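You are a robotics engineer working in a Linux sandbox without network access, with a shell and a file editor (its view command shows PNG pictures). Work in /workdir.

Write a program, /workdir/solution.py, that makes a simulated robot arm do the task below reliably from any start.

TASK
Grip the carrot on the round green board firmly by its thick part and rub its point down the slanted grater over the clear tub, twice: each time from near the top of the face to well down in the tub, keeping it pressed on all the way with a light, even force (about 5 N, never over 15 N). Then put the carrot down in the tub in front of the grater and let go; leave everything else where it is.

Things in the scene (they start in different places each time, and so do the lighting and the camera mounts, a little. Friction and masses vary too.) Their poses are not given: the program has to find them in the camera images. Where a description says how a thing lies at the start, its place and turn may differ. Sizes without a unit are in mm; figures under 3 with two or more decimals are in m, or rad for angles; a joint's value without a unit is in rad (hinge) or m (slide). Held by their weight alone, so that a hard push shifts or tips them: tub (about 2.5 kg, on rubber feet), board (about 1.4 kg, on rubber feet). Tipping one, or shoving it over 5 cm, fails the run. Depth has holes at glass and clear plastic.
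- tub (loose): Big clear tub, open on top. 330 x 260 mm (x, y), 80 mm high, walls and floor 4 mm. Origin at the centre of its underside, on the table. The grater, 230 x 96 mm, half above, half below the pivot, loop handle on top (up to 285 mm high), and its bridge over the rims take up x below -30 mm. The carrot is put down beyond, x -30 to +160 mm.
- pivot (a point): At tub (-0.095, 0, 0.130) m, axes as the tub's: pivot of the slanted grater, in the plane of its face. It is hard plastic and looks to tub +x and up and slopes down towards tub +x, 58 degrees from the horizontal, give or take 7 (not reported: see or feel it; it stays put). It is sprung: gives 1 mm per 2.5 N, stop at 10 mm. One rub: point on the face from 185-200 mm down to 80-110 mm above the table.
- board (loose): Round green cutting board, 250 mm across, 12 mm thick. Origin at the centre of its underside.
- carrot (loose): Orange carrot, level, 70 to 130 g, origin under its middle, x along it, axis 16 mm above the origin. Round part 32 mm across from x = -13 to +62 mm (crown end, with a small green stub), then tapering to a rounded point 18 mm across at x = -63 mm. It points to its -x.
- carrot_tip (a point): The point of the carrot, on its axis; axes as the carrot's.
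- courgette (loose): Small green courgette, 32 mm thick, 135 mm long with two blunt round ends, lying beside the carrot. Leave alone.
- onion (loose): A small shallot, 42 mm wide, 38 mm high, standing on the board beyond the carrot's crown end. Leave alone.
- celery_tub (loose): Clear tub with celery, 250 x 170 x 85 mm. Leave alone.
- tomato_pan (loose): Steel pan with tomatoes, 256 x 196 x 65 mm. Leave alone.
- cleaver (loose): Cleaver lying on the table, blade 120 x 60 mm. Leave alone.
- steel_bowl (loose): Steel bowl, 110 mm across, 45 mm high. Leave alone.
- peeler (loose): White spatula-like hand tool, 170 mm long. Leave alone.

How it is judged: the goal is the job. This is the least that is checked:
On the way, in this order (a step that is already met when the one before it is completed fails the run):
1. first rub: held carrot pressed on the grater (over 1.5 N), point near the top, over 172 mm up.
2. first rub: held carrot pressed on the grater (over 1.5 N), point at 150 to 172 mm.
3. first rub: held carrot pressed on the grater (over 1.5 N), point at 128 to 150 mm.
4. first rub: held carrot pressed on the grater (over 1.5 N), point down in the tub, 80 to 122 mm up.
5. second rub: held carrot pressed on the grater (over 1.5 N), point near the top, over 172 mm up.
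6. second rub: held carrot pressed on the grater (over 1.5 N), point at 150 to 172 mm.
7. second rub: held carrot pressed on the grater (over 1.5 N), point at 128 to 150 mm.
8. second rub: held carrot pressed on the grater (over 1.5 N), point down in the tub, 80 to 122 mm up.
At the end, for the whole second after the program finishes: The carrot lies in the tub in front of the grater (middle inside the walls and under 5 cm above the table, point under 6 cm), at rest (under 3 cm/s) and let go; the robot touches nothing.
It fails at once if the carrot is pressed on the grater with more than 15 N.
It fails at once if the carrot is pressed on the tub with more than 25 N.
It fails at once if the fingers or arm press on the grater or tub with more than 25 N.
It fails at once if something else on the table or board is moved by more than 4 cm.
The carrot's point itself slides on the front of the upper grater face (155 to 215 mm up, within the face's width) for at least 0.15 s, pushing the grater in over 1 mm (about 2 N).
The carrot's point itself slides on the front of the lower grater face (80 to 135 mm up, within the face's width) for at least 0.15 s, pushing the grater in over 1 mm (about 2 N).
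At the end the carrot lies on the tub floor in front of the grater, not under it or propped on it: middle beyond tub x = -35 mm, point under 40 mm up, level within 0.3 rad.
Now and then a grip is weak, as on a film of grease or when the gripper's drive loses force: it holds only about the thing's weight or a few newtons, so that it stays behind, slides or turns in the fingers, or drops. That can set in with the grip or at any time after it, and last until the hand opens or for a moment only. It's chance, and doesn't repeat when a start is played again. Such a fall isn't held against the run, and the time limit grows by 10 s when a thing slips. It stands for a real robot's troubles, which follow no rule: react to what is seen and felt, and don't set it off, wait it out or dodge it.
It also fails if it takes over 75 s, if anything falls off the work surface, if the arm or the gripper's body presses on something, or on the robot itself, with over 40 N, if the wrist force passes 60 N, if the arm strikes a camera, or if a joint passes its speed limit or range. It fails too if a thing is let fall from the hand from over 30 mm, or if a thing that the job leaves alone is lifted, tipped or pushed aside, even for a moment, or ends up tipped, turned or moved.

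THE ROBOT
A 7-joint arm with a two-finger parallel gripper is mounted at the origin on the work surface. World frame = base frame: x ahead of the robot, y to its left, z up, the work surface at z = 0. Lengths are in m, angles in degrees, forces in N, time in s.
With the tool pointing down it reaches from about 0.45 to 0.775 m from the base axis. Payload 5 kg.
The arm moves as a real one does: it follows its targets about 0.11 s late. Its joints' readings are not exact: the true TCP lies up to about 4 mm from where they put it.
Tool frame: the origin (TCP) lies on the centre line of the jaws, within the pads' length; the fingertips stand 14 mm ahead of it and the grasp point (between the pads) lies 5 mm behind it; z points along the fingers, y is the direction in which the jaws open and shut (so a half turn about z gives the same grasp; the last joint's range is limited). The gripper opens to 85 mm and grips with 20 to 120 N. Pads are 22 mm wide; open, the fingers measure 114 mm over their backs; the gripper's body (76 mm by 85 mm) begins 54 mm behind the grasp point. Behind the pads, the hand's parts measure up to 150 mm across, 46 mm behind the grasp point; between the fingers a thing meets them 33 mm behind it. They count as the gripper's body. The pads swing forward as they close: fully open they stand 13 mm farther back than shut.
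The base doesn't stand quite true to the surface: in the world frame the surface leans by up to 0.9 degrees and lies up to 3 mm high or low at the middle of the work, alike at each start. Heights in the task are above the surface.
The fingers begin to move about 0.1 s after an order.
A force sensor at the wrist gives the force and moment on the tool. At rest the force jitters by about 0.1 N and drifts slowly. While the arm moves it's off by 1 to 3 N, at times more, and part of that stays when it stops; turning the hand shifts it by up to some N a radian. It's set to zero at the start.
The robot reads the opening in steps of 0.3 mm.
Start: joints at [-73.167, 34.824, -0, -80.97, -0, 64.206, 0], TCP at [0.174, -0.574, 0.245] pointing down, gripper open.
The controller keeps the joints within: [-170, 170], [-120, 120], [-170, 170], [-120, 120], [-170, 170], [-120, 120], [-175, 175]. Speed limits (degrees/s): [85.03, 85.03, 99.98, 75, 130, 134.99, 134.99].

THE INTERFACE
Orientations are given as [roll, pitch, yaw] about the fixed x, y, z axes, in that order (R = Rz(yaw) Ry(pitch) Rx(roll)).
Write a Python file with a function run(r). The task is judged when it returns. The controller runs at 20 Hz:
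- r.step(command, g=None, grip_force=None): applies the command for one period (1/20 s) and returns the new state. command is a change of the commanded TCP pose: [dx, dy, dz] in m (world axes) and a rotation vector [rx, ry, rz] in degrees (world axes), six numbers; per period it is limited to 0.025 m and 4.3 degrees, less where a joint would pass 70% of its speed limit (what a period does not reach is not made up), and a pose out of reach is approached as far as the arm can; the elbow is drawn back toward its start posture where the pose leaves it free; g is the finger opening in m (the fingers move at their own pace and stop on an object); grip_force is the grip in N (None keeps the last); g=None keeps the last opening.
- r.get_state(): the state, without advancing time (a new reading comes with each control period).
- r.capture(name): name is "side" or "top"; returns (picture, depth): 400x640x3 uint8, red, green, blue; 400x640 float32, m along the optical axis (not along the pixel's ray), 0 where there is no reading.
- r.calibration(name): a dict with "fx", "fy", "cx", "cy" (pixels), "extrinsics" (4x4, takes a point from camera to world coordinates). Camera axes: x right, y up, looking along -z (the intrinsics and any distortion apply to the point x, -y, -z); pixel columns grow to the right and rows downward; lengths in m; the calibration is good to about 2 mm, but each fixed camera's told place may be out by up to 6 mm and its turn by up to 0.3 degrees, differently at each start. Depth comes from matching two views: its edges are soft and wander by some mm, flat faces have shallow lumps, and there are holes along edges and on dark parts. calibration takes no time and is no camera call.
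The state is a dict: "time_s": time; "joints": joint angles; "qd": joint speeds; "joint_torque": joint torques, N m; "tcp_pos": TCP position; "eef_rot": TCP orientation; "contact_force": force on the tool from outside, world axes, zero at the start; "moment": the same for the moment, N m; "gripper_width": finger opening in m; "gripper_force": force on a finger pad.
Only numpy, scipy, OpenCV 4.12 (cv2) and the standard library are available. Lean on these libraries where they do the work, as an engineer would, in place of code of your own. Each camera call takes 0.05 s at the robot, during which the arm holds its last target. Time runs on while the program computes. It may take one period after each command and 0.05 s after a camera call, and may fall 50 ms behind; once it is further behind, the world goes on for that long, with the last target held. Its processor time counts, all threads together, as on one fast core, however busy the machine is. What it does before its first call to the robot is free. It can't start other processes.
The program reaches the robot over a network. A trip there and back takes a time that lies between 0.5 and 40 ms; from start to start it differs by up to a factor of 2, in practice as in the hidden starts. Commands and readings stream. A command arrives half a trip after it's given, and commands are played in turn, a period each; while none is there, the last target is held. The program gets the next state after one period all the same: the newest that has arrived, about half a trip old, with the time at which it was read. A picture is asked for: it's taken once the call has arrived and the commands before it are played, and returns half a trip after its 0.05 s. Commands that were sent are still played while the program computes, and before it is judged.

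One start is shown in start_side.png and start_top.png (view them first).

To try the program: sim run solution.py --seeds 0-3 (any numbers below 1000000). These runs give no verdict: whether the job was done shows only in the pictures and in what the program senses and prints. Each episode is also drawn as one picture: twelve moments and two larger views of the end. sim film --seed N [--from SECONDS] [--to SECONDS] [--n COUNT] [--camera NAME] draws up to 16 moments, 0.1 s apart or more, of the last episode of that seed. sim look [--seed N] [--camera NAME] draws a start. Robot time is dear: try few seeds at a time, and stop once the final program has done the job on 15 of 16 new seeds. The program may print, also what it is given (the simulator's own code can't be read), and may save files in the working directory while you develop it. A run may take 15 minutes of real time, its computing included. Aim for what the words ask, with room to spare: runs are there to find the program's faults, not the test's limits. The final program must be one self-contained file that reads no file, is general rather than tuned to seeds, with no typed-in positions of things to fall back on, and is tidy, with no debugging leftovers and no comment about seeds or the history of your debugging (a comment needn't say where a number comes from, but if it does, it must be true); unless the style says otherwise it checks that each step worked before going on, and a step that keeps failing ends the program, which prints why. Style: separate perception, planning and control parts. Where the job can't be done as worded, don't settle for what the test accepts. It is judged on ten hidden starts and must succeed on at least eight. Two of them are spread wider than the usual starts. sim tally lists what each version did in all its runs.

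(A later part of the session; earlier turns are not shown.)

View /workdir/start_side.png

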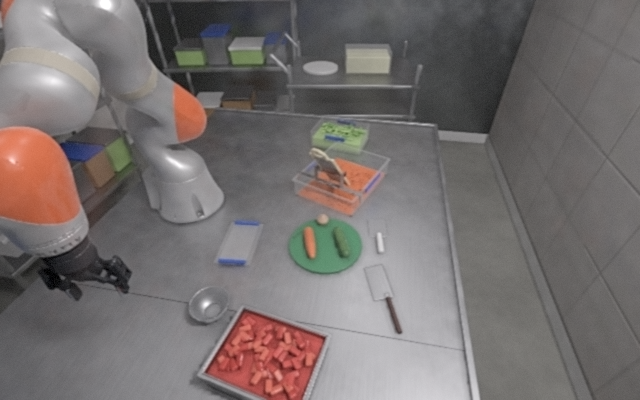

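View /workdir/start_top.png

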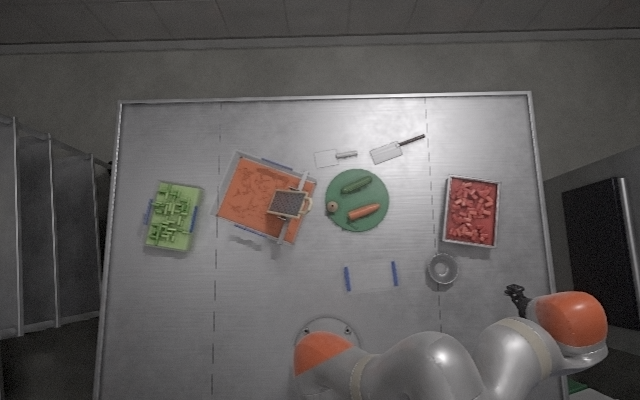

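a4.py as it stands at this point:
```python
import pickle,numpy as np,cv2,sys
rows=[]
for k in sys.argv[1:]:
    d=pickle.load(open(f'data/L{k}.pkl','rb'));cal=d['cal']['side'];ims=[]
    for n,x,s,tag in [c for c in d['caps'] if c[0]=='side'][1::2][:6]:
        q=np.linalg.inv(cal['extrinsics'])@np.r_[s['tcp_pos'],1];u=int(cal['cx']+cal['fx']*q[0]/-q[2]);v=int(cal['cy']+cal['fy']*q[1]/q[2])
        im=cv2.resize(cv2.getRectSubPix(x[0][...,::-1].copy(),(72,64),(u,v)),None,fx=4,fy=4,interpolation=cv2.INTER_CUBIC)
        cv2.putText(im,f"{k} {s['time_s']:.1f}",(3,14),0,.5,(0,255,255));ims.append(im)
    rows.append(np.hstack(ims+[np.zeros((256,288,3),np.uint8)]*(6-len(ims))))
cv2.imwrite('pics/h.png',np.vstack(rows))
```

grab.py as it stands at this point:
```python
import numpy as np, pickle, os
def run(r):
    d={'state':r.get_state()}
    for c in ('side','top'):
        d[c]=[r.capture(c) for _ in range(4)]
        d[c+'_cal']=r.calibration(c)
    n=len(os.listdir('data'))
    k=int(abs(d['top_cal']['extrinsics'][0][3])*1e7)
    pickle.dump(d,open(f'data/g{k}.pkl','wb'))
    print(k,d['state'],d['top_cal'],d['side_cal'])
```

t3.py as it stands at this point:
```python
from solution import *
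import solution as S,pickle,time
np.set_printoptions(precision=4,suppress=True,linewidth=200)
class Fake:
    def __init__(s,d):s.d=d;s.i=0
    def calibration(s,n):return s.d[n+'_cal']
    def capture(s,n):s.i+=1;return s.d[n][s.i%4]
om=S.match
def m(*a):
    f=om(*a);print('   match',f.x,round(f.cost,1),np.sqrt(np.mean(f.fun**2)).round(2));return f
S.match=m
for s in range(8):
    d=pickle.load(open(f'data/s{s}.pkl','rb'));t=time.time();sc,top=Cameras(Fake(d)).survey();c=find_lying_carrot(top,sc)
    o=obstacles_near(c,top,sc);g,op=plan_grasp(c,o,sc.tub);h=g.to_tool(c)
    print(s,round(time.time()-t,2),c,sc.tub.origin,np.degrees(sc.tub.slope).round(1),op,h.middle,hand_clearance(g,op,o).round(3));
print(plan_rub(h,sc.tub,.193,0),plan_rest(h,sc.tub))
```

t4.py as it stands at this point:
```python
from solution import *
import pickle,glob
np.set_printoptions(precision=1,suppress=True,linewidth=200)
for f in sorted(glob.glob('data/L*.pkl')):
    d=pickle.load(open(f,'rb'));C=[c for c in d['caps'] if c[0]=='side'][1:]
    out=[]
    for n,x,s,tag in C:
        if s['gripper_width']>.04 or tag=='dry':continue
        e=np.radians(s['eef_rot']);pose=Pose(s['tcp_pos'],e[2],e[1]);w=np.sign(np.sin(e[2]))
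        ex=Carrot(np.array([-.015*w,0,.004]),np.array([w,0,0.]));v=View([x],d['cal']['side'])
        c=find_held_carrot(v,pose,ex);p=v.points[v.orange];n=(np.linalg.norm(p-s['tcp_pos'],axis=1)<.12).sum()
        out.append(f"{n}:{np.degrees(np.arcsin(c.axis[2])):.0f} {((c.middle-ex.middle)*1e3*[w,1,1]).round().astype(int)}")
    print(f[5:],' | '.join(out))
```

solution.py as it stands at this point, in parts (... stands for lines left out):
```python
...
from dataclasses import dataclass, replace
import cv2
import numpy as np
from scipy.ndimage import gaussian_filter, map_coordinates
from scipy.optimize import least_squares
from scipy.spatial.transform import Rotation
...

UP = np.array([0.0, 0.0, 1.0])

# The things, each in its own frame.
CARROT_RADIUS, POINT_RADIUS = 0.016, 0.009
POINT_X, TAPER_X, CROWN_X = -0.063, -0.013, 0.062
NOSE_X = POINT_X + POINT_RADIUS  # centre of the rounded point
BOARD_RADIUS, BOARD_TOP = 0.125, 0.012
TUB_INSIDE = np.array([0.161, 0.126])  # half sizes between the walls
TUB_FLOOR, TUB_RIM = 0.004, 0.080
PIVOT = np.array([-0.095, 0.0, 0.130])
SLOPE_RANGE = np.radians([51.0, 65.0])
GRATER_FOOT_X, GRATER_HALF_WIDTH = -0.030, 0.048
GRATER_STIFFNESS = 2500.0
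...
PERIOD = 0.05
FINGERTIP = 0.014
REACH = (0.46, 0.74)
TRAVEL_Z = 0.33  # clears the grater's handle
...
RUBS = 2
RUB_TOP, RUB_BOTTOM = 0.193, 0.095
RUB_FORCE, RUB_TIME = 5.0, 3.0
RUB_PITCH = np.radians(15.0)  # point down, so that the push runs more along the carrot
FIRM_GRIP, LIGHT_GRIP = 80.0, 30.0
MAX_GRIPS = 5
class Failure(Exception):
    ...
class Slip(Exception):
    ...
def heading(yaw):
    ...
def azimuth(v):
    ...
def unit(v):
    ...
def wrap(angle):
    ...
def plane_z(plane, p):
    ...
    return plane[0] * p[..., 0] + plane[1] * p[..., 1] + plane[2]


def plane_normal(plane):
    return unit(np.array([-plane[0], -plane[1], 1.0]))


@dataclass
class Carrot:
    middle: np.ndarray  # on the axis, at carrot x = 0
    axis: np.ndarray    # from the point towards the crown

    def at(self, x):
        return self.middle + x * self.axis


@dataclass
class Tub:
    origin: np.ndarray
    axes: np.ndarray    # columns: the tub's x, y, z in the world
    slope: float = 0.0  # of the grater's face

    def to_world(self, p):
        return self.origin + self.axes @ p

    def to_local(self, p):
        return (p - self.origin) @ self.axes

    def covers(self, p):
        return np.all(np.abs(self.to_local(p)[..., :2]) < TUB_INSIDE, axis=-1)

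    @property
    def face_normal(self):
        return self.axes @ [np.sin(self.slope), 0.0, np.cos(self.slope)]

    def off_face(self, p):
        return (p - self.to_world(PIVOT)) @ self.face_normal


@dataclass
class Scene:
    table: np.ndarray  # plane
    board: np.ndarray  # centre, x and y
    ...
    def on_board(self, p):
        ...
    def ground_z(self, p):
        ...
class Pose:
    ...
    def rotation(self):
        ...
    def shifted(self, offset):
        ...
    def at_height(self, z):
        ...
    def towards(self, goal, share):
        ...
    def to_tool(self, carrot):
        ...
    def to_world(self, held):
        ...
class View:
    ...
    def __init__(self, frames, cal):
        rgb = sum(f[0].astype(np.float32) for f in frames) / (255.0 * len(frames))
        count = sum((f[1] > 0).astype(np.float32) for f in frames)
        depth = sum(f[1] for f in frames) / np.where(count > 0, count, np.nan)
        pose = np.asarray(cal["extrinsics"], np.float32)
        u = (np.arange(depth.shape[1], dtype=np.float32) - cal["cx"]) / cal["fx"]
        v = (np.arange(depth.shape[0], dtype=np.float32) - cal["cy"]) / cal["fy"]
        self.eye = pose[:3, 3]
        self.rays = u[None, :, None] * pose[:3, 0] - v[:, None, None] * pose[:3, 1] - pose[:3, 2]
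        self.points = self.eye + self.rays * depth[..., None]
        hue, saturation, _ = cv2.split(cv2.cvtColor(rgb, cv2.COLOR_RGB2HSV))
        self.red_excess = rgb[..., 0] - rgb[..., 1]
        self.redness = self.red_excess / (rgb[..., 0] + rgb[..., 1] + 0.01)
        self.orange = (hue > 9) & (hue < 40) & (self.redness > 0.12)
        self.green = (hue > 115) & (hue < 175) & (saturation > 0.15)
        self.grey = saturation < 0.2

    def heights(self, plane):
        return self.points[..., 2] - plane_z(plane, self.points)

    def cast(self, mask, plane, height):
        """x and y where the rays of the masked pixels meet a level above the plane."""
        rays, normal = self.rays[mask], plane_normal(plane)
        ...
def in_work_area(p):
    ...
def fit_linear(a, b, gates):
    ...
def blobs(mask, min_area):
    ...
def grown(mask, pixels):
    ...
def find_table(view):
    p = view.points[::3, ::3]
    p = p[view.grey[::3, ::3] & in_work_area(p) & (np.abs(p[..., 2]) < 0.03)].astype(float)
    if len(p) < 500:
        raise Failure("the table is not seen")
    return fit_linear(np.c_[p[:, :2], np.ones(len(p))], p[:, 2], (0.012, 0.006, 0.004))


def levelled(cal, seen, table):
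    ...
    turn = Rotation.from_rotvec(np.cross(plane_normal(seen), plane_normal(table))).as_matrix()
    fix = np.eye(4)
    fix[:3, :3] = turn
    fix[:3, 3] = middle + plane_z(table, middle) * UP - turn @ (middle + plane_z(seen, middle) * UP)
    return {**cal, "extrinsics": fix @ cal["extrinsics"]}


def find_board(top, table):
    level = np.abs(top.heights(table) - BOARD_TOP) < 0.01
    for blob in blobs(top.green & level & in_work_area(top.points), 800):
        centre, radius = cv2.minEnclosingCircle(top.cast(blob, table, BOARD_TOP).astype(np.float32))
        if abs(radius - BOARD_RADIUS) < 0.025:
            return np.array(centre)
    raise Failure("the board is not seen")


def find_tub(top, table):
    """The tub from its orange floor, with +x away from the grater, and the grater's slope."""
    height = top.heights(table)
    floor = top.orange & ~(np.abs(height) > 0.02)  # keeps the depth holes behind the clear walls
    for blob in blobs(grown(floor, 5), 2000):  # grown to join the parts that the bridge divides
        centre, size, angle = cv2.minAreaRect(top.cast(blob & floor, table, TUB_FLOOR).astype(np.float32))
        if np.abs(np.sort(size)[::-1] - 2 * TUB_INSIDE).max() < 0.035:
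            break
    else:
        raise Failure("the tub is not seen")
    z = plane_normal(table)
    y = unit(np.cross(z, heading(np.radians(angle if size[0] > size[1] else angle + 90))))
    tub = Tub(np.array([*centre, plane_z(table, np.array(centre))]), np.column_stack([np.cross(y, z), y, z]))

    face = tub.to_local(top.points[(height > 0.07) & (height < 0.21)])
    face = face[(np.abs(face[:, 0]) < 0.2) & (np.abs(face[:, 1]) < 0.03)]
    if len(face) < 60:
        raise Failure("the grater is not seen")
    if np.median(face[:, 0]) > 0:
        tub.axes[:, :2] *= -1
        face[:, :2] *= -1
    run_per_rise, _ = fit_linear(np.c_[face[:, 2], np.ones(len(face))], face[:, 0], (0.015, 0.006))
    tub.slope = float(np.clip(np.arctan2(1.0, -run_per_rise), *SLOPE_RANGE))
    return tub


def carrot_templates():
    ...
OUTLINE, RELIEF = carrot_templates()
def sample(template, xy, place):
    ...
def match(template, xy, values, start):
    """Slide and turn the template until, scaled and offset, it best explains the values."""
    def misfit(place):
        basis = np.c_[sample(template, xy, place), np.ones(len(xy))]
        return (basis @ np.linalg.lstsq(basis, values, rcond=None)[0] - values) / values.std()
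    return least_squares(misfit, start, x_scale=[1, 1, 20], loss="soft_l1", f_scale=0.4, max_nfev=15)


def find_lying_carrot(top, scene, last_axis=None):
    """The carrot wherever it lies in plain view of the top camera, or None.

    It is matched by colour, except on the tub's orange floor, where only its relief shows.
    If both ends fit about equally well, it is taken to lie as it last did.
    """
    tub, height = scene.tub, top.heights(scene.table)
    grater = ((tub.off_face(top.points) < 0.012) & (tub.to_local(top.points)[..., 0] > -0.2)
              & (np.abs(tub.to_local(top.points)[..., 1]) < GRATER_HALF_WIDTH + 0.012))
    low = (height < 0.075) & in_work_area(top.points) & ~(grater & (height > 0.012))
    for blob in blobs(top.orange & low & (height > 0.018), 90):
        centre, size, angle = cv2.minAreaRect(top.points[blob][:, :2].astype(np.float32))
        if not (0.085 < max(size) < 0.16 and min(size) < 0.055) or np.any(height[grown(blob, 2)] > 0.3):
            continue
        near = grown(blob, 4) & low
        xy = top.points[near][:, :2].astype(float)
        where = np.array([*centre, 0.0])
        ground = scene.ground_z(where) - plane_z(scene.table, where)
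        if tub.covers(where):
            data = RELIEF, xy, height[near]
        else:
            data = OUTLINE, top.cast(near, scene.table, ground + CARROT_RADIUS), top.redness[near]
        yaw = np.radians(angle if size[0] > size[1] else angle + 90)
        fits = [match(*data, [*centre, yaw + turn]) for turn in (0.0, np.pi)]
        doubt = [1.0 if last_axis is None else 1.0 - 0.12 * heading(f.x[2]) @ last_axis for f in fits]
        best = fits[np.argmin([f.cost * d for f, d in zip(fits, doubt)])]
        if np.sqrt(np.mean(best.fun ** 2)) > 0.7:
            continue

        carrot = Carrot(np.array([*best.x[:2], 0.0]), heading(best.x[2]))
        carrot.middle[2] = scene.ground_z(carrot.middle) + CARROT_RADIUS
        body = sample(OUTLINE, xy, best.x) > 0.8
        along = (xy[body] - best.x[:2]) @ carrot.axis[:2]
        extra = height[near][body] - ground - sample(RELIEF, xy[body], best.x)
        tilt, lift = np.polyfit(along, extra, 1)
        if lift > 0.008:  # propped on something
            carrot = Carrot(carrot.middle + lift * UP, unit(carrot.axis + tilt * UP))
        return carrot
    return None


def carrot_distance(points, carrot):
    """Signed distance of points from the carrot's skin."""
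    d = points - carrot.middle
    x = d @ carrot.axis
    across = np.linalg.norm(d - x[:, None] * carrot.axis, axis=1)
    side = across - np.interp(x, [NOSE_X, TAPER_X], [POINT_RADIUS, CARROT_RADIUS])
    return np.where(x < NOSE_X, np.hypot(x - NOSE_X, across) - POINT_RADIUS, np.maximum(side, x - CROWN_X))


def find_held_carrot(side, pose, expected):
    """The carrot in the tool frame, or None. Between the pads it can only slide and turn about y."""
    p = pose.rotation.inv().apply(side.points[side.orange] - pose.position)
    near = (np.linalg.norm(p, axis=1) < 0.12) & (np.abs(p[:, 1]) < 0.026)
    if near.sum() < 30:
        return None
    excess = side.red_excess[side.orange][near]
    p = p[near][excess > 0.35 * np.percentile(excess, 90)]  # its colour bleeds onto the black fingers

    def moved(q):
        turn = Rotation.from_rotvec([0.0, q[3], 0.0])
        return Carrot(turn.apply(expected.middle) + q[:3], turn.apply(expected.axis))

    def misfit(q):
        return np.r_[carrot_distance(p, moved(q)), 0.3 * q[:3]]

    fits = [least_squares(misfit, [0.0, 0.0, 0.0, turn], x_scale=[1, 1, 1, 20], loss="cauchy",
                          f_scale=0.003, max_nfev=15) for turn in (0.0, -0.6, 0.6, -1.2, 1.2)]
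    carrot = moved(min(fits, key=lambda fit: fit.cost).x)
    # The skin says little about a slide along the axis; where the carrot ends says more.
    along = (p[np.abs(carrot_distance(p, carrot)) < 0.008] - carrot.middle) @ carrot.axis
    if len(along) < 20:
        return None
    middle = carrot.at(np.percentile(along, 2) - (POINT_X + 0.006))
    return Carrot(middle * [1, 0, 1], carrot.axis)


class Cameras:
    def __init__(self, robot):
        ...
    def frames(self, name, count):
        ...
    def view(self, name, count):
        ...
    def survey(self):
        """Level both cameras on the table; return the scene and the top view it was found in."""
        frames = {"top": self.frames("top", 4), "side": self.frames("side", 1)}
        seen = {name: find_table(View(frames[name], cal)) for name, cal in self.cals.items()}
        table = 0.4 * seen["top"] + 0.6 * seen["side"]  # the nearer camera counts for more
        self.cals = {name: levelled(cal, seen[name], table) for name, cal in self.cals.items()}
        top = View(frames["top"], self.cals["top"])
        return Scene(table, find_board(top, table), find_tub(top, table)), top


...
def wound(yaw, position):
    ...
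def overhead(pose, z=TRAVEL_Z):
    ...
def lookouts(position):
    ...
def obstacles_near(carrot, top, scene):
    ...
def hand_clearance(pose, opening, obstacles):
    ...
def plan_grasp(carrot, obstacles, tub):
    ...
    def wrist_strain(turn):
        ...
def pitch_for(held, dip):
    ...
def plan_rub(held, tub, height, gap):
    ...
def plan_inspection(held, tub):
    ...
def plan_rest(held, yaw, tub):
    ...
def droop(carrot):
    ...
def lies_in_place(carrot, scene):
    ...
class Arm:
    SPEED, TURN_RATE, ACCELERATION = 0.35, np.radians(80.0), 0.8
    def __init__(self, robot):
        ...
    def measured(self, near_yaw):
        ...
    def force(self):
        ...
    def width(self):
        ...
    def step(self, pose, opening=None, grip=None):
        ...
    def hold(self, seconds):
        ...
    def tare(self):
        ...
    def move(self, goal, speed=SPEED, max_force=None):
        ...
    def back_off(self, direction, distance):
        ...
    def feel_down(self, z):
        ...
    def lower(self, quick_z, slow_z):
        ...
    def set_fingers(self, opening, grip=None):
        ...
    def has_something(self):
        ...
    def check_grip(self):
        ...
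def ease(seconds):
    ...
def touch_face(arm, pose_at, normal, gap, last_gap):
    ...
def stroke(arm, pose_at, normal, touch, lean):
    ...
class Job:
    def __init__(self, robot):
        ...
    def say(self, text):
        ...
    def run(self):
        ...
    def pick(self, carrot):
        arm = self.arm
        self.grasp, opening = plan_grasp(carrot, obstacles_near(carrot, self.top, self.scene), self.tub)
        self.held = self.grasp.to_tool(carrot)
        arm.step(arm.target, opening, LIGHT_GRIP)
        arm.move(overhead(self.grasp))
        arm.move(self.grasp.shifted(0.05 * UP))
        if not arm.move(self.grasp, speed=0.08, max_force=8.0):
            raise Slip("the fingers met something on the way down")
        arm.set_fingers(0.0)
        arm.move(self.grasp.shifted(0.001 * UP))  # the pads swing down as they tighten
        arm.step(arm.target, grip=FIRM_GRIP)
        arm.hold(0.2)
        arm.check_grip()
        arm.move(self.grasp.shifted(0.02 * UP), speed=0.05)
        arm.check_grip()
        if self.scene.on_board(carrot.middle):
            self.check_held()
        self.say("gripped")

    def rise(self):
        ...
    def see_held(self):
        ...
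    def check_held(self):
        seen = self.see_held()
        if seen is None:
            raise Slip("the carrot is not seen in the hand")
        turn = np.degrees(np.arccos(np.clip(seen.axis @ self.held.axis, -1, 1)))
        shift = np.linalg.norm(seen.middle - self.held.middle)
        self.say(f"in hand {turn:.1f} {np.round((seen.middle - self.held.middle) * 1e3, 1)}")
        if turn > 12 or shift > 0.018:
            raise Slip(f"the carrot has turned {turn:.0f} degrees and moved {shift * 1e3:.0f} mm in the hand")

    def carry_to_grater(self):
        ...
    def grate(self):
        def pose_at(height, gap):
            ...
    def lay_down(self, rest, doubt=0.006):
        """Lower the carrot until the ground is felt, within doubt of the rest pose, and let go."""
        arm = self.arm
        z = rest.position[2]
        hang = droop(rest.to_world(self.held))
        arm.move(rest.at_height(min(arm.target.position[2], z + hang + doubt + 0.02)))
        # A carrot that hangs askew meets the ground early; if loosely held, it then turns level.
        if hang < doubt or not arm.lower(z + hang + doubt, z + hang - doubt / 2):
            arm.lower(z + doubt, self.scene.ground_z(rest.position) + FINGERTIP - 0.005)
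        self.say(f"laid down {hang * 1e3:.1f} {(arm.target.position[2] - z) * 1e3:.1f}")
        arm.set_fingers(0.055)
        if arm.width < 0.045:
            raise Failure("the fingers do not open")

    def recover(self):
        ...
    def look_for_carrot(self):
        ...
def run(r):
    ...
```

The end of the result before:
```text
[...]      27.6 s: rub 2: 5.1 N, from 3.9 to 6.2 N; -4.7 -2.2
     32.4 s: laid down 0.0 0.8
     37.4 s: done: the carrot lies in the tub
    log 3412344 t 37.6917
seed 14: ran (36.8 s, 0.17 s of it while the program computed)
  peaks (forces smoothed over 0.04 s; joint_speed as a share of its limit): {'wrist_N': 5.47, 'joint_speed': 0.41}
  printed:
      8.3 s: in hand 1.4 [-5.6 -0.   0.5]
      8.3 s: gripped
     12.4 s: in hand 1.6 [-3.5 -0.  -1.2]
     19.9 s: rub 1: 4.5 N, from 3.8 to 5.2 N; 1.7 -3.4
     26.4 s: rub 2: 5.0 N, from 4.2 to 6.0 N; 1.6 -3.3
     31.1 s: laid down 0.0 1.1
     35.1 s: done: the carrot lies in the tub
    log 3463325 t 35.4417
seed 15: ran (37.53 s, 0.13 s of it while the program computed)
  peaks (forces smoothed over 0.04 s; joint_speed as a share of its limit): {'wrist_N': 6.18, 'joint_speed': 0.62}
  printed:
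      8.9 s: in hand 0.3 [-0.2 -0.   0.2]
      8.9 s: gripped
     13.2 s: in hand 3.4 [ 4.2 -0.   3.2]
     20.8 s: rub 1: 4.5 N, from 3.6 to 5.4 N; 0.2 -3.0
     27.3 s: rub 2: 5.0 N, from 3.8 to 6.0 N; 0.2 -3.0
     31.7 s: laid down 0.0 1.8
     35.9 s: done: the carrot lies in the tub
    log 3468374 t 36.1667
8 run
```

```bash
cd /workdir; python3 a4.py 3134856; cat > t5.py <<'E'
from solution import *
import pickle
d=pickle.load(open('data/L3134856.pkl','rb'));C=[c for c in d['caps'] if c[0]=='side'][1:3]
v=View([c[1] for c in C],d['cal']['side']);s=C[0][2];x=C[0][1]
m=(np.linalg.norm(v.points-s['tcp_pos'],axis=2)<.12);print(m.sum(),(m&v.orange).sum())
r,c=np.nonzero(m);r0,c0=int(r.mean()),int(c.mean())
im=np.hstack([x[0][r0-60:r0+60,c0-70:c0+70,::-1],np.dstack([v.orange*255,np.isnan(v.points[...,0])*255,m*255]).astype(np.uint8)[r0-60:r0+60,c0-70:c0+70]])
cv2.imwrite('pics/o.png',cv2.resize(im,None,fx=5,fy=5,interpolation=0))
E
python3 t5.py
```

View /workdir/pics/o.png

```text
3114 0
```

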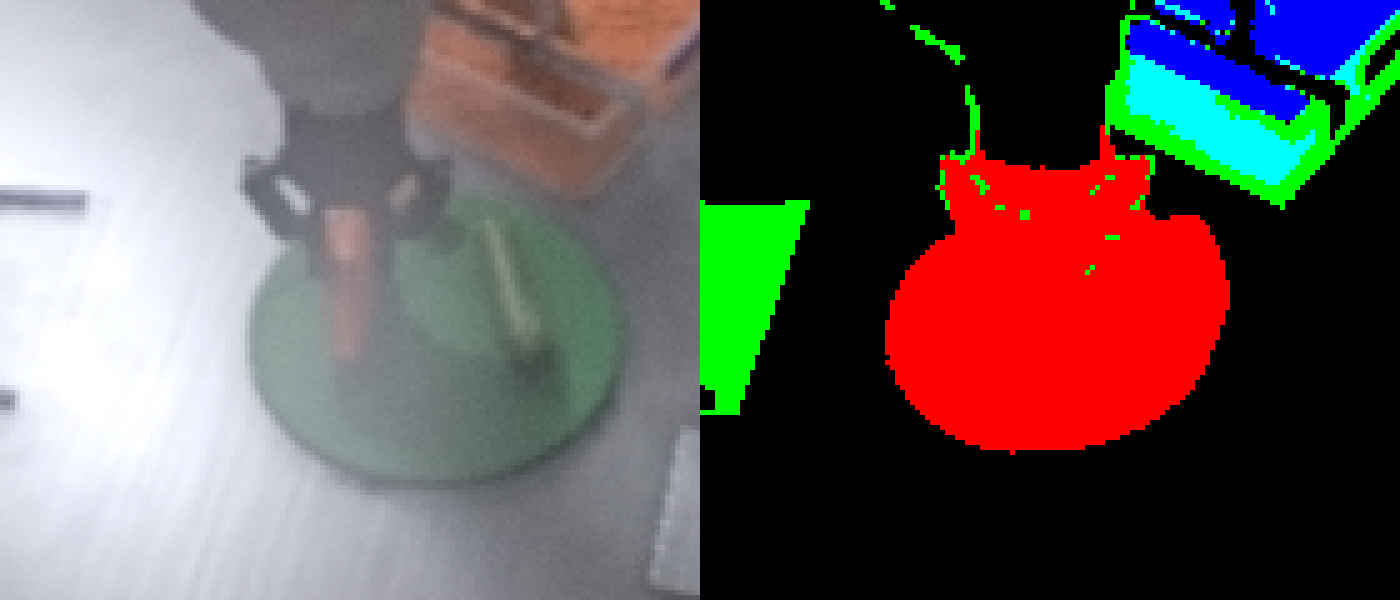

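```bash
cd /workdir; mkdir -p st; cat > grab.py <<'E'
import numpy as np, pickle
def run(r):
    d={}
    for c,n in (('top',4),('side',1)):
        d[c]=[r.capture(c) for _ in range(n)]
        d[c+'_cal']=r.calibration(c)
    k=int(abs(d['top_cal']['extrinsics'][0][3])*1e7)
    pickle.dump(d,open(f'st/g{k}.pkl','wb'));print('key',k)
E
sim run grab.py --seeds 100-147 | grep -E "^seed|key" | paste - - | awk '{print $2,$NF}' | tr -d : > st/keys; while read s k; do mv st/g$k.pkl st/s$s.pkl; done < st/keys
cat > v4.py <<'E'
import numpy as np,pickle,cv2
rows=[]
for s in range(100,148):
    d=pickle.load(open(f'st/s{s}.pkl','rb'));im=d['top'][0][0][105:285,170:440,::-1].copy();cv2.putText(im,str(s),(2,12),0,.45,(0,255,255));rows.append(im)
cv2.imwrite('pics/o.png',np.vstack([np.hstack(rows[i:i+6]) for i in range(0,48,6)]))
E
python3 v4.py
```

View /workdir/pics/o.png

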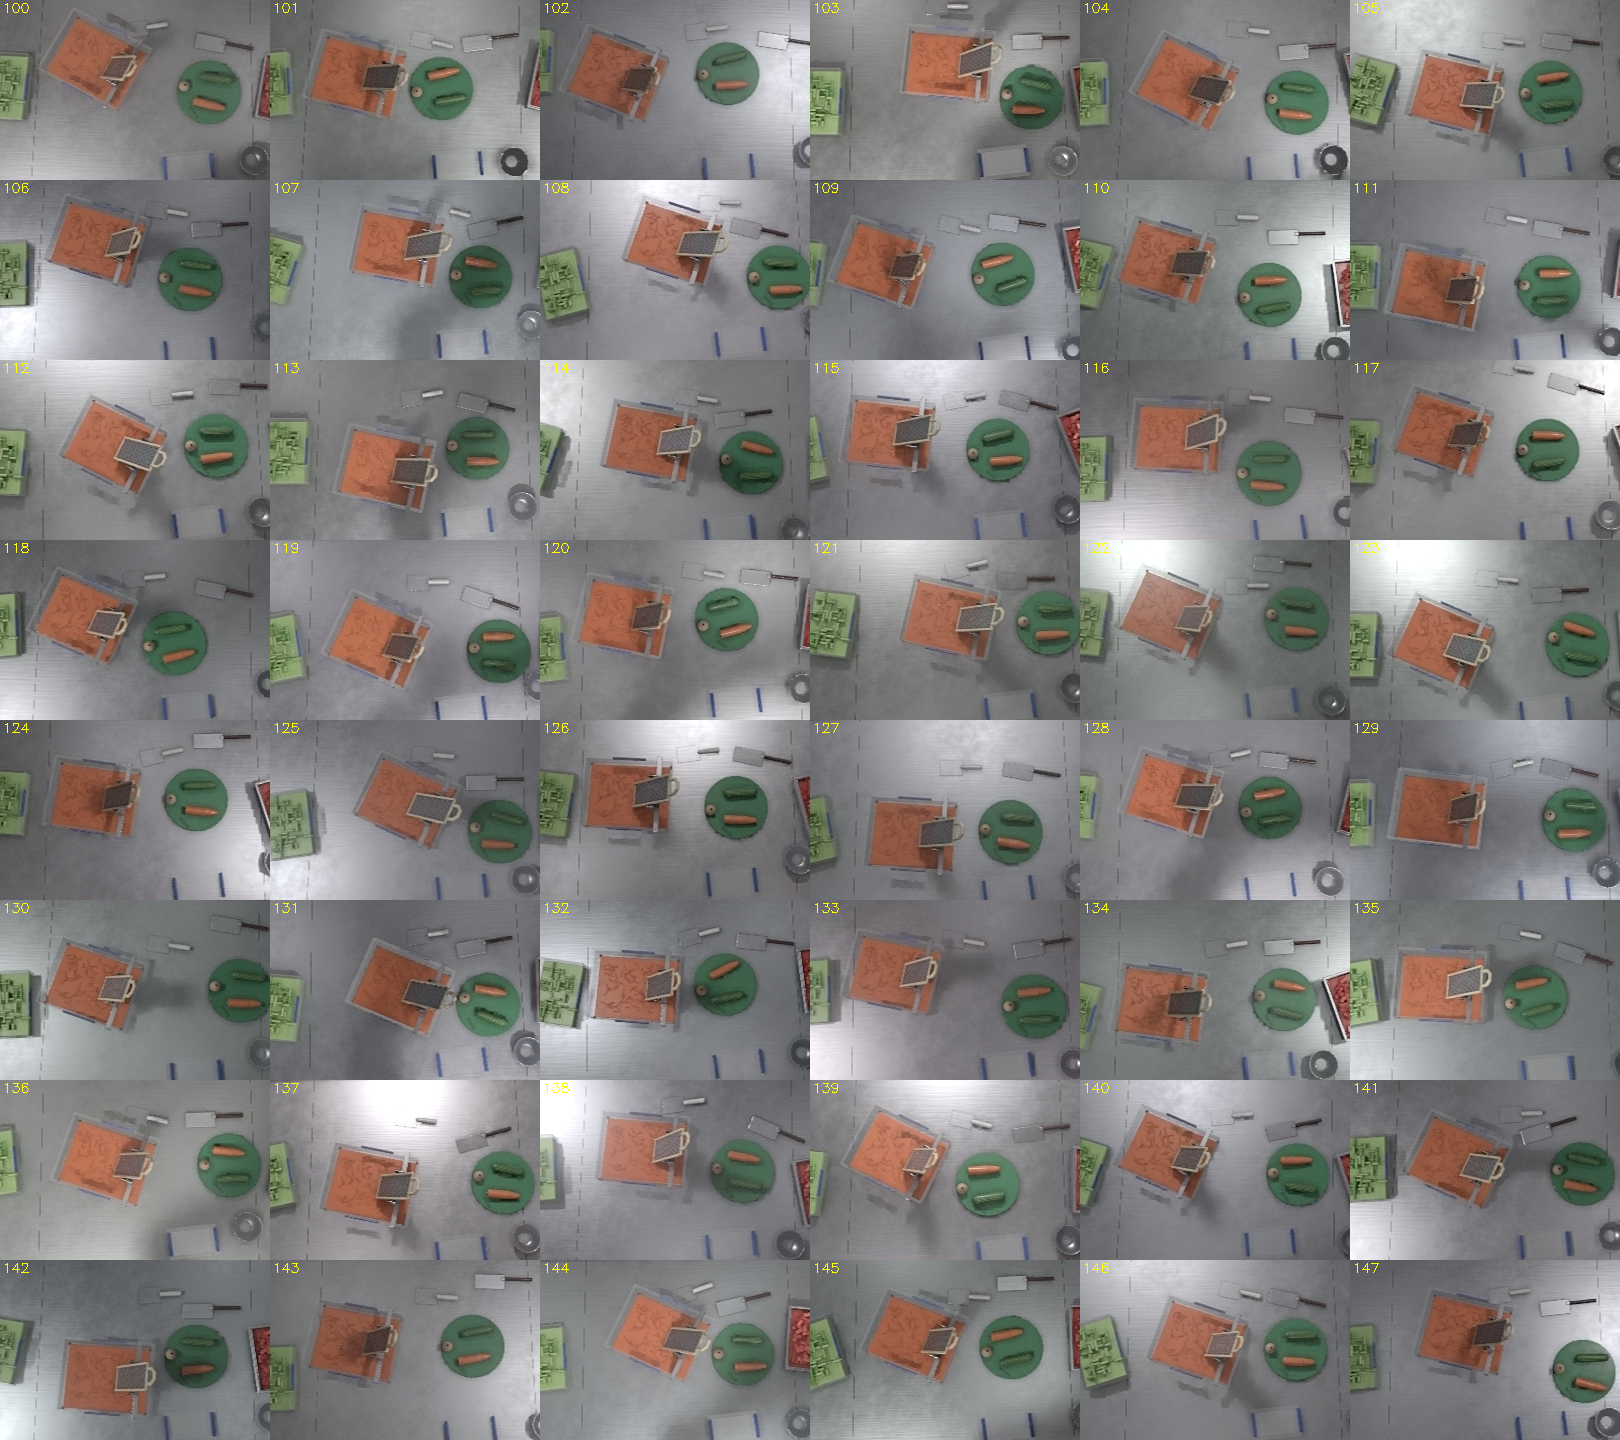

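```bash
cd /workdir; python3 - <<'E'
s=open('solution.py').read()
def rep(a,b):
    global s
    assert s.count(a)==1,a
    s=s.replace(a,b)
def cut(a,b,new=''):
    global s
    i=s.index(a);j=s.index(b,i);s=s[:i]+new+s[j:]
cut('        hue, saturation, _ =','    def heights(','''        self.near_table = in_work_area(self.points) & (np.abs(self.points[..., 2]) < 0.03)
        # Colour as differences, balanced on the grey table: glare adds white, which drops out of them.
        grey = np.median(rgb[::4, ::4][self.near_table[::4, ::4]], axis=0)
        red, green, blue = cv2.split(rgb * (grey.mean() / grey))
        self.red_excess = red - green
        self.redness = self.red_excess / (red + green + 0.01)
        self.orange = (self.red_excess > 0.035) & (green - blue > 0.1 * self.red_excess)
        self.grey = np.abs(self.red_excess) < 0.03

''')
rep("p = p[view.grey[::3, ::3] & in_work_area(p) & (np.abs(p[..., 2]) < 0.03)].astype(float)","p = p[(view.grey & view.near_table)[::3, ::3]].astype(float)")
cut('def find_board(','def find_tub(')
rep("Scene(table, find_board(top, table), find_tub(top, table))","Scene(table, find_tub(top, table))")
cut('    board: np.ndarray  # centre','@dataclass\nclass Pose','''    tub: Tub


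''')
rep("BOARD_RADIUS, BOARD_TOP = 0.125, 0.012","BOARD_TOP = 0.012")
rep("""    floor = top.orange & ~(np.abs(height) > 0.02)  # keeps the depth holes behind the clear walls
""","""    floor = top.orange & ~(np.abs(height) > 0.02)  # keeps the depth holes behind the clear walls
    floor = cv2.morphologyEx(floor.astype(np.uint8), cv2.MORPH_OPEN, np.ones((5, 5), np.uint8)) > 0
""")
cut('def find_lying_carrot(','def carrot_distance(','''def carrot_blobs(top, tub, height):
    """Raised orange patches of a carrot's size that the arm does not cut off, and their surroundings."""
    local = tub.to_local(top.points)
    grater = ((tub.off_face(top.points) < 0.012) & (local[..., 0] > -0.2) & (height > 0.012)
              & (np.abs(local[..., 1]) < GRATER_HALF_WIDTH + 0.012))
    low = (height < 0.075) & in_work_area(top.points) & ~grater
    for blob in blobs(top.orange & low & (height > 0.020), 90):
        centre, size, angle = cv2.minAreaRect(top.points[blob][:, :2].astype(np.float32))
        if 0.085 < max(size) < 0.16 and min(size) < 0.06 and not np.any(height[grown(blob, 2)] > 0.3):
            yield centre, np.radians(angle if size[0] > size[1] else angle + 90), grown(blob, 4) & low


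def find_lying_carrot(top, scene, last_axis=None):
    """The carrot and the height of the ground under it, or None if the top camera does not see it.

    It is matched by colour, except on the tub's orange floor, where only its relief shows.
    If both ends fit about equally well, it is taken to lie as it last did.
    """
    height = top.heights(scene.table)
    for centre, yaw, near in carrot_blobs(top, scene.tub, height):
        xy = top.points[near][:, :2].astype(float)
        if scene.tub.covers(np.array([*centre, 0.0])):
            level = TUB_FLOOR
            data = RELIEF, xy, height[near]
        else:
            level = BOARD_TOP if np.percentile(height[near], 25) > BOARD_TOP / 2 else 0.0
            data = OUTLINE, top.cast(near, scene.table, level + CARROT_RADIUS), top.redness[near]
        fits = [match(*data, [*centre, yaw + turn]) for turn in (0.0, np.pi)]
        doubt = [1.0 if last_axis is None else 1.0 - 0.12 * heading(f.x[2]) @ last_axis for f in fits]
        best = fits[np.argmin([f.cost * d for f, d in zip(fits, doubt)])]
        if np.sqrt(np.mean(best.fun ** 2)) > 0.7:
            continue

        ground = plane_z(scene.table, best.x) + level
        carrot = Carrot(np.array([*best.x[:2], ground + CARROT_RADIUS]), heading(best.x[2]))
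        body = sample(OUTLINE, xy, best.x) > 0.8
        extra = height[near][body] - level - sample(RELIEF, xy[body], best.x)
        tilt, lift = np.polyfit((xy[body] - best.x[:2]) @ carrot.axis[:2], extra, 1)
        if lift > 0.008:  # propped on something
            carrot = Carrot(carrot.middle + lift * UP, unit(carrot.axis + tilt * UP))
        return carrot
    return None


''')
rep('"""The carrot and the height of the ground under it, or None if the top camera does not see it.','"""The carrot wherever it lies, or None if the top camera does not see it.')
rep("""        ground = plane_z(scene.table, best.x) + level
        carrot = Carrot(np.array([*best.x[:2], ground + CARROT_RADIUS]), heading(best.x[2]))
""","""        z = plane_z(scene.table, best.x) + level + CARROT_RADIUS
        carrot = Carrot(np.array([*best.x[:2], z]), heading(best.x[2]))
""")
rep("self.scene.ground_z(rest.position) + FINGERTIP - 0.005","plane_z(self.scene.table, rest.position) + FINGERTIP")
rep("if self.scene.on_board(carrot.middle):","if not self.tub.covers(carrot.middle):  # in the tub, the grater hides it")
rep('''        if seen is None:
            raise Slip("the carrot is not seen in the hand")
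''','''        if seen is None:
            self.say("the carrot is felt in the hand but not seen; going on by touch")
            return
''')
rep('''    p = pose.rotation.inv().apply(side.points[side.orange] - pose.position)
    near = (np.linalg.norm(p, axis=1) < 0.12) & (np.abs(p[:, 1]) < 0.026)
    if near.sum() < 30:
        return None
    excess = side.red_excess[side.orange][near]
    p = p[near][excess > 0.35 * np.percentile(excess, 90)]  # its colour bleeds onto the black fingers
''','''    p = pose.rotation.inv().apply(side.points[side.orange] - pose.position)
    near = (np.linalg.norm(p, axis=1) < 0.12) & (np.abs(p[:, 1]) < 0.026)
    if near.sum() < 60:
        return None
    excess = side.red_excess[side.orange][near]
    p = p[near][excess > 0.35 * np.percentile(excess, 90)]  # its colour bleeds onto the black fingers
''')
open('solution.py','w').write(s)
E
cat > t3.py <<'E'
from solution import *
import solution as S,pickle,time
np.set_printoptions(precision=3,suppress=True,linewidth=200)
class Fake:
    def __init__(s,d,veil,gain=1):s.d=d;s.i=0;s.v=veil;s.g=gain
    def calibration(s,n):return s.d[n+'_cal']
    def capture(s,n):
        s.i+=1;im,de=s.d[n][s.i%len(s.d[n])];return (s.g*(im*(1-s.v)+s.v*np.array([225,225,240]))).astype(np.uint8),de
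om=S.match;F=[]
def m(*a):
    f=om(*a);F.append(f);return f
S.match=m
for s in range(100,148):
    d=pickle.load(open(f'st/s{s}.pkl','rb'));out=[]
    for veil,g in((0,1),(.65,1),(0,.45)):
      try:
        F.clear();sc,top=Cameras(Fake(d,veil,g)).survey();c=find_lying_carrot(top,sc)
        v=np.r_[c.middle,azimuth(c.axis),sc.tub.origin[:2],azimuth(sc.tub.axes[:,0]),sc.tub.slope]
        if not out:
            v0=v;o=obstacles_near(c,top,sc);gr,op=plan_grasp(c,o,sc.tub);hi=o[o[:,2]>.18]
            out.append(f"{v} n{len(F)} ratio {max(F[-1].cost,F[-2].cost)/min(F[-1].cost,F[-2].cost):.2f} rms {min(np.sqrt(np.mean(f.fun**2)) for f in F):.2f} clr {hand_clearance(gr,op,o):.3f} {op} hd {np.linalg.norm(hi[:,:2]-gr.position[:2],axis=1).min() if len(hi) else 9:.3f}")
        else: e=abs(v-v0);out.append(f"d {e[[0,1,2,4,5]].max()*1e3:.1f}mm {np.degrees(e[[3,6,7]].max()):.1f}")
      except Exception as e: out.append('ERR '+str(e))
    print(s,*out)
E
python3 t3.py; python3 t4.py
```

```text
100 [ 0.505 -0.256  0.03   1.358  0.665  0.183  1.099  1.123] n2 ratio 1.49 rms 0.28 clr 0.032 0.066 hd 9.000 d 0.5mm 0.2 d 0.4mm 0.3
101 [ 0.624 -0.114  0.025  1.824  0.605  0.221  1.347  0.978] n2 ratio 1.46 rms 0.30 clr 0.032 0.066 hd 0.133 d 0.6mm 0.0 d 0.4mm 0.1
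102 [ 0.591 -0.176  0.033  1.651  0.623  0.265  1.216  1.068] n2 ratio 1.83 rms 0.23 clr 0.027 0.066 hd 9.000 d 0.4mm 0.2 d 0.8mm 0.3
103 [ 0.472 -0.264  0.033  1.524  0.657  0.046  1.481  1.09 ] n2 ratio 1.36 rms 0.35 clr 0.029 0.066 hd 9.000 d 0.8mm 0.5 d 0.9mm 0.4
104 [ 0.464 -0.247  0.033  1.489  0.577  0.172  1.143  0.973] n2 ratio 1.70 rms 0.25 clr 0.029 0.066 hd 9.000 d 0.8mm 0.2 d 0.7mm 0.2
105 [ 0.605 -0.205  0.03   1.717  0.554  0.181  1.304  1.009] n2 ratio 1.41 rms 0.30 clr 0.031 0.066 hd 9.000 d 1.0mm 0.1 d 0.3mm 0.2
106 [ 0.496 -0.197  0.029  1.418  0.684  0.186  1.29   1.127] n2 ratio 1.82 rms 0.24 clr 0.028 0.066 hd 9.000 d 1.9mm 0.4 d 2.0mm 0.3
107 [ 0.584 -0.248  0.03   1.422  0.644  0.08   1.411  1.006] n2 ratio 1.45 rms 0.30 clr 0.029 0.066 hd 0.127 d 0.3mm 0.1 d 0.5mm 0.2
108 [ 0.462 -0.354  0.035  1.6    0.658  0.077  1.239  0.946] n2 ratio 1.51 rms 0.28 clr 0.029 0.066 hd 9.000 d 2.0mm 0.4 d 0.8mm 0.3
109 [ 0.615 -0.162  0.031  1.822  0.614  0.281  1.225  1.059] n2 ratio 1.46 rms 0.29 clr 0.031 0.066 hd 9.000 d 0.8mm 0.4 d 0.2mm 0.4
110 [ 0.533 -0.166  0.027  1.65   0.601  0.242  1.309  0.956] n2 ratio 1.56 rms 0.28 clr 0.030 0.066 hd 9.000 d 0.6mm 0.1 d 0.1mm 0.1
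111 [ 0.56  -0.236  0.032  1.591  0.501  0.221  1.369  1.063] n2 ratio 1.53 rms 0.30 clr 0.031 0.066 hd 9.000 d 0.4mm 0.1 d 0.5mm 0.0
112 [ 0.518 -0.238  0.036  1.704  0.573  0.154  1.09   0.918] n2 ratio 1.45 rms 0.29 clr 0.029 0.066 hd 9.000 d 1.0mm 0.1 d 0.6mm 0.0
113 [ 0.511 -0.233  0.032  1.562  0.484  0.145  1.351  0.983] n2 ratio 1.48 rms 0.28 clr 0.031 0.066 hd 0.180 d 1.4mm 0.3 d 0.4mm 0.0
114 [ 0.574 -0.29   0.036  1.324  0.597  0.129  1.4    1.063] n2 ratio 1.62 rms 0.26 clr 0.029 0.066 hd 9.000 d 0.7mm 0.2 d 0.4mm 0.0
115 [ 0.523 -0.203  0.035  1.645  0.634  0.251  1.447  0.897] n2 ratio 1.44 rms 0.29 clr 0.026 0.066 hd 9.000 d 1.4mm 0.3 d 1.0mm 0.2
116 [ 0.429 -0.12   0.029  1.479  0.624  0.223  1.515  1.022] n2 ratio 1.89 rms 0.23 clr 0.026 0.066 hd 9.000 d 0.6mm 0.2 d 0.8mm 0.3
117 [ 0.632 -0.181  0.03   1.548  0.651  0.23   1.241  1.021] n2 ratio 1.42 rms 0.32 clr 0.029 0.066 hd 9.000 d 1.4mm 0.3 d 0.3mm 0.0
118 [ 0.469 -0.134  0.031  1.839  0.611  0.241  1.177  0.991] n2 ratio 1.73 rms 0.24 clr 0.028 0.066 hd 9.000 d 0.3mm 0.0 d 0.4mm 0.1
119 [ 0.548 -0.316  0.032  1.582  0.54   0.151  1.147  1.06 ] n2 ratio 1.49 rms 0.28 clr 0.027 0.066 hd 9.000 d 0.6mm 0.2 d 0.3mm 0.1
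120 [ 0.549 -0.183  0.028  1.846  0.602  0.248  1.373  1.019] n2 ratio 1.50 rms 0.30 clr 0.031 0.066 hd 9.000 d 0.4mm 0.0 d 0.6mm 0.3
121 [ 0.538 -0.342  0.029  1.624  0.611  0.053  1.341  1.038] n2 ratio 1.51 rms 0.28 clr 0.030 0.066 hd 9.000 d 0.9mm 0.1 d 0.5mm 0.1
122 [ 0.531 -0.29   0.032  1.464  0.605  0.214  1.172  1.078] n2 ratio 1.55 rms 0.28 clr 0.033 0.066 hd 9.000 d 1.0mm 0.0 d 0.9mm 0.1
123 [ 0.588 -0.305  0.033  1.264  0.539  0.227  1.171  0.957] n2 ratio 1.47 rms 0.29 clr 0.031 0.066 hd 9.000 d 1.1mm 0.3 d 0.9mm 0.4
124 [ 0.571 -0.186  0.03   1.459  0.629  0.227  1.415  1.052] n2 ratio 1.66 rms 0.25 clr 0.023 0.066 hd 9.000 d 0.1mm 0.2 d 0.3mm 0.1
125 [ 0.432 -0.312  0.03   1.529  0.595  0.048  1.172  0.917] n2 ratio 2.03 rms 0.22 clr 0.032 0.066 hd 0.176 d 0.5mm 0.1 d 0.2mm 0.0
126 [ 0.505 -0.206  0.03   1.529  0.605  0.231  1.529  0.906] n2 ratio 1.42 rms 0.30 clr 0.033 0.066 hd 9.000 d 1.3mm 0.4 d 1.0mm 0.4
127 [ 0.446 -0.192  0.036  1.397  0.488  0.195  1.493  0.966] n2 ratio 1.43 rms 0.29 clr 0.029 0.066 hd 0.176 d 0.9mm 0.2 d 0.3mm 0.1
128 [ 0.635 -0.172  0.026  1.75   0.636  0.213  1.267  0.904] n2 ratio 1.37 rms 0.32 clr 0.030 0.066 hd 0.173 d 0.9mm 0.1 d 0.7mm 0.0
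129 [ 0.487 -0.279  0.032  1.647  0.561  0.245  1.486  1.062] n2 ratio 1.48 rms 0.28 clr 0.033 0.066 hd 9.000 d 0.4mm 0.2 d 0.3mm 0.0
130 [ 0.537 -0.349  0.033  1.563  0.595  0.235  1.263  1.084] n2 ratio 1.73 rms 0.25 clr 0.032 0.066 hd 9.000 d 0.3mm 0.2 d 0.4mm 0.3
131 [ 0.542 -0.292  0.031  1.398  0.56   0.057  1.15   0.939] n2 ratio 1.45 rms 0.29 clr 0.028 0.066 hd 0.146 d 1.0mm 0.2 d 0.5mm 0.1
132 [ 0.644 -0.133  0.036  2.025  0.579  0.219  1.488  1.078] n2 ratio 1.47 rms 0.27 clr 0.029 0.066 hd 0.164 d 0.8mm 0.1 d 0.9mm 0.0
133 [ 0.559 -0.284  0.029  1.662  0.649  0.259  1.341  1.029] n2 ratio 1.74 rms 0.25 clr 0.030 0.066 hd 9.000 d 0.2mm 0.2 d 0.0mm 0.0
134 [ 0.573 -0.263  0.032  1.375  0.51   0.237  1.432  0.95 ] n2 ratio 1.54 rms 0.26 clr 0.029 0.066 hd 9.000 d 0.6mm 0.1 d 0.2mm 0.1
135 [ 0.599 -0.118  0.03   1.763  0.583  0.237  1.53   0.967] n2 ratio 1.55 rms 0.27 clr 0.033 0.066 hd 0.139 d 0.9mm 0.3 d 1.9mm 0.9
136 [ 0.621 -0.308  0.031  1.461  0.586  0.167  1.249  1.094] n2 ratio 1.43 rms 0.30 clr 0.029 0.066 hd 9.000 d 0.5mm 0.1 d 0.2mm 0.1
137 [ 0.477 -0.333  0.032  1.461  0.522  0.183  1.358  0.997] n2 ratio 1.27 rms 0.34 clr 0.026 0.066 hd 9.000 d 1.0mm 0.2 d 0.7mm 0.3
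138 [ 0.609 -0.222  0.027  1.416  0.632  0.174  1.5    1.09 ] n2 ratio 1.53 rms 0.27 clr 0.028 0.066 hd 9.000 d 0.8mm 0.3 d 1.5mm 0.4
139 [ 0.583 -0.11   0.027  1.65   0.645  0.227  1.113  1.134] n2 ratio 1.29 rms 0.31 clr 0.033 0.066 hd 0.163 d 1.3mm 0.2 d 0.2mm 0.1
140 [ 0.587 -0.267  0.029  1.629  0.602  0.242  1.182  1.042] n2 ratio 1.47 rms 0.29 clr 0.028 0.066 hd 9.000 d 1.0mm 0.2 d 0.9mm 0.1
141 [ 0.492 -0.312  0.029  1.398  0.586  0.166  1.16   1.027] n2 ratio 1.60 rms 0.26 clr 0.031 0.066 hd 9.000 d 0.5mm 0.3 d 0.3mm 0.3
142 [ 0.481 -0.195  0.033  1.687  0.443  0.156  1.518  1.103] n2 ratio 1.52 rms 0.27 clr 0.033 0.066 hd 0.153 d 0.4mm 0.4 d 0.2mm 0.3
143 [ 0.544 -0.187  0.032  1.739  0.615  0.275  1.375  1.067] n2 ratio 1.72 rms 0.24 clr 0.029 0.066 hd 9.000 d 0.7mm 0.1 d 0.4mm 0.1
144 [ 0.498 -0.24   0.033  1.602  0.631  0.112  1.126  0.983] n2 ratio 1.58 rms 0.26 clr 0.030 0.066 hd 0.164 d 0.5mm 0.2 d 0.6mm 0.2
145 [ 0.627 -0.175  0.028  1.753  0.625  0.182  1.175  1.094] n2 ratio 1.54 rms 0.27 clr 0.031 0.066 hd 0.176 d 0.6mm 0.2 d 0.3mm 0.0
146 [ 0.503 -0.258  0.036  1.515  0.588  0.134  1.231  1.105] n2 ratio 1.51 rms 0.29 clr 0.031 0.066 hd 9.000 d 1.9mm 0.6 d 0.3mm 0.1
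147 [ 0.42  -0.365  0.036  1.313  0.632  0.122  1.328  1.091] n2 ratio 1.48 rms 0.30 clr 0.023 0.066 hd 9.000 d 0.7mm 0.2 d 0.1mm 0.1
L3019739.pkl 299:1 [ 0  0 -1] | 306:-0 [ 2  0 -1] | 305:-0 [ 1  0 -1] | 299:-3 [ 1  0 -3] | 164:6 [3 0 1] | 183:6 [1 0 1]
L3127395.pkl 272:0 [ 7  0 -1] | 268:1 [ 7  0 -1] | 184:3 [1 0 2] | 180:0 [3 0 0]
L3134856.pkl 209:1 [ 7  0 -2] | 172:-1 [ 5  0 -1] | 203:2 [5 0 0] | 175:1 [ 3  0 -2] | 216:-0 [ 4  0 -1] | 200:0 [ 6  0 -1] | 165:1 [ 3  0 -1] | 203:1 [ 6  0 -1]
L3149152.pkl 264:1 [1 0 1] | 274:1 [1 0 2] | 147:-4 [5 0 2] | 151:2 [5 0 3]
L3170935.pkl 305:-2 [ 0  0 -4] | 411:1 [-3  0 -3] | 209:2 [-7  0 -2]
L3171372.pkl 318:2 [-1  0  3] | 323:2 [0 0 3] | 187:-1 [0 0 2] | 179:0 [-3  0  3]
L3177722.pkl 255:-1 [-2  0  0] | 312:0 [-3  0  1] | 161:2 [-2  0  1]
L3209992.pkl 279:-0 [ 1  0 -2] | 277:-0 [ 1  0 -2] | 184:2 [ 0  0 -3] | 193:1 [ 0  0 -3]
L3254179.pkl 385:1 [-7  0 -2] | 362:-1 [-8  0 -2] | 197:2 [-10   0  -2] | 192:-0 [-5  0 -2]
L3285176.pkl 309:-1 [ 1  0 -4] | 332:-1 [ 1  0 -5] | 133:1 [ 0  0 -4] | 149:-0 [ 0  0 -5]
L3318679.pkl 314:-0 [-3  0  4] | 317:1 [-2  0  4] | 215:-0 [-2  0  1] | 203:1 [-4  0  0]
L3338333.pkl 259:0 [-3  0 -3] | 266:1 [-2  0 -3] | 161:-0 [-2  0 -4] | 157:1 [-2  0 -5] | 158:2 [-7  0 -3] | 158:0 [-7  0 -3]
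L3412344.pkl 377:-3 [-5  0  0] | 373:-1 [-6  0  0] | 174:1 [-7  0  1] | 175:-2 [-5  0  1]
L3438896.pkl 285:-0 [5 0 3] | 283:-1 [5 0 4] | 201:2 [7 0 6] | 203:1 [7 0 6]
L3463325.pkl 379:2 [-8  0  3] | 370:1 [-7  0  3] | 219:2 [-1  0  1] | 212:2 [-7  0  1]
L3468374.pkl 338:-0 [-2  0  2] | 326:1 [-1  0  1] | 177:3 [4 0 5] | 176:3 [4 0 4]
```

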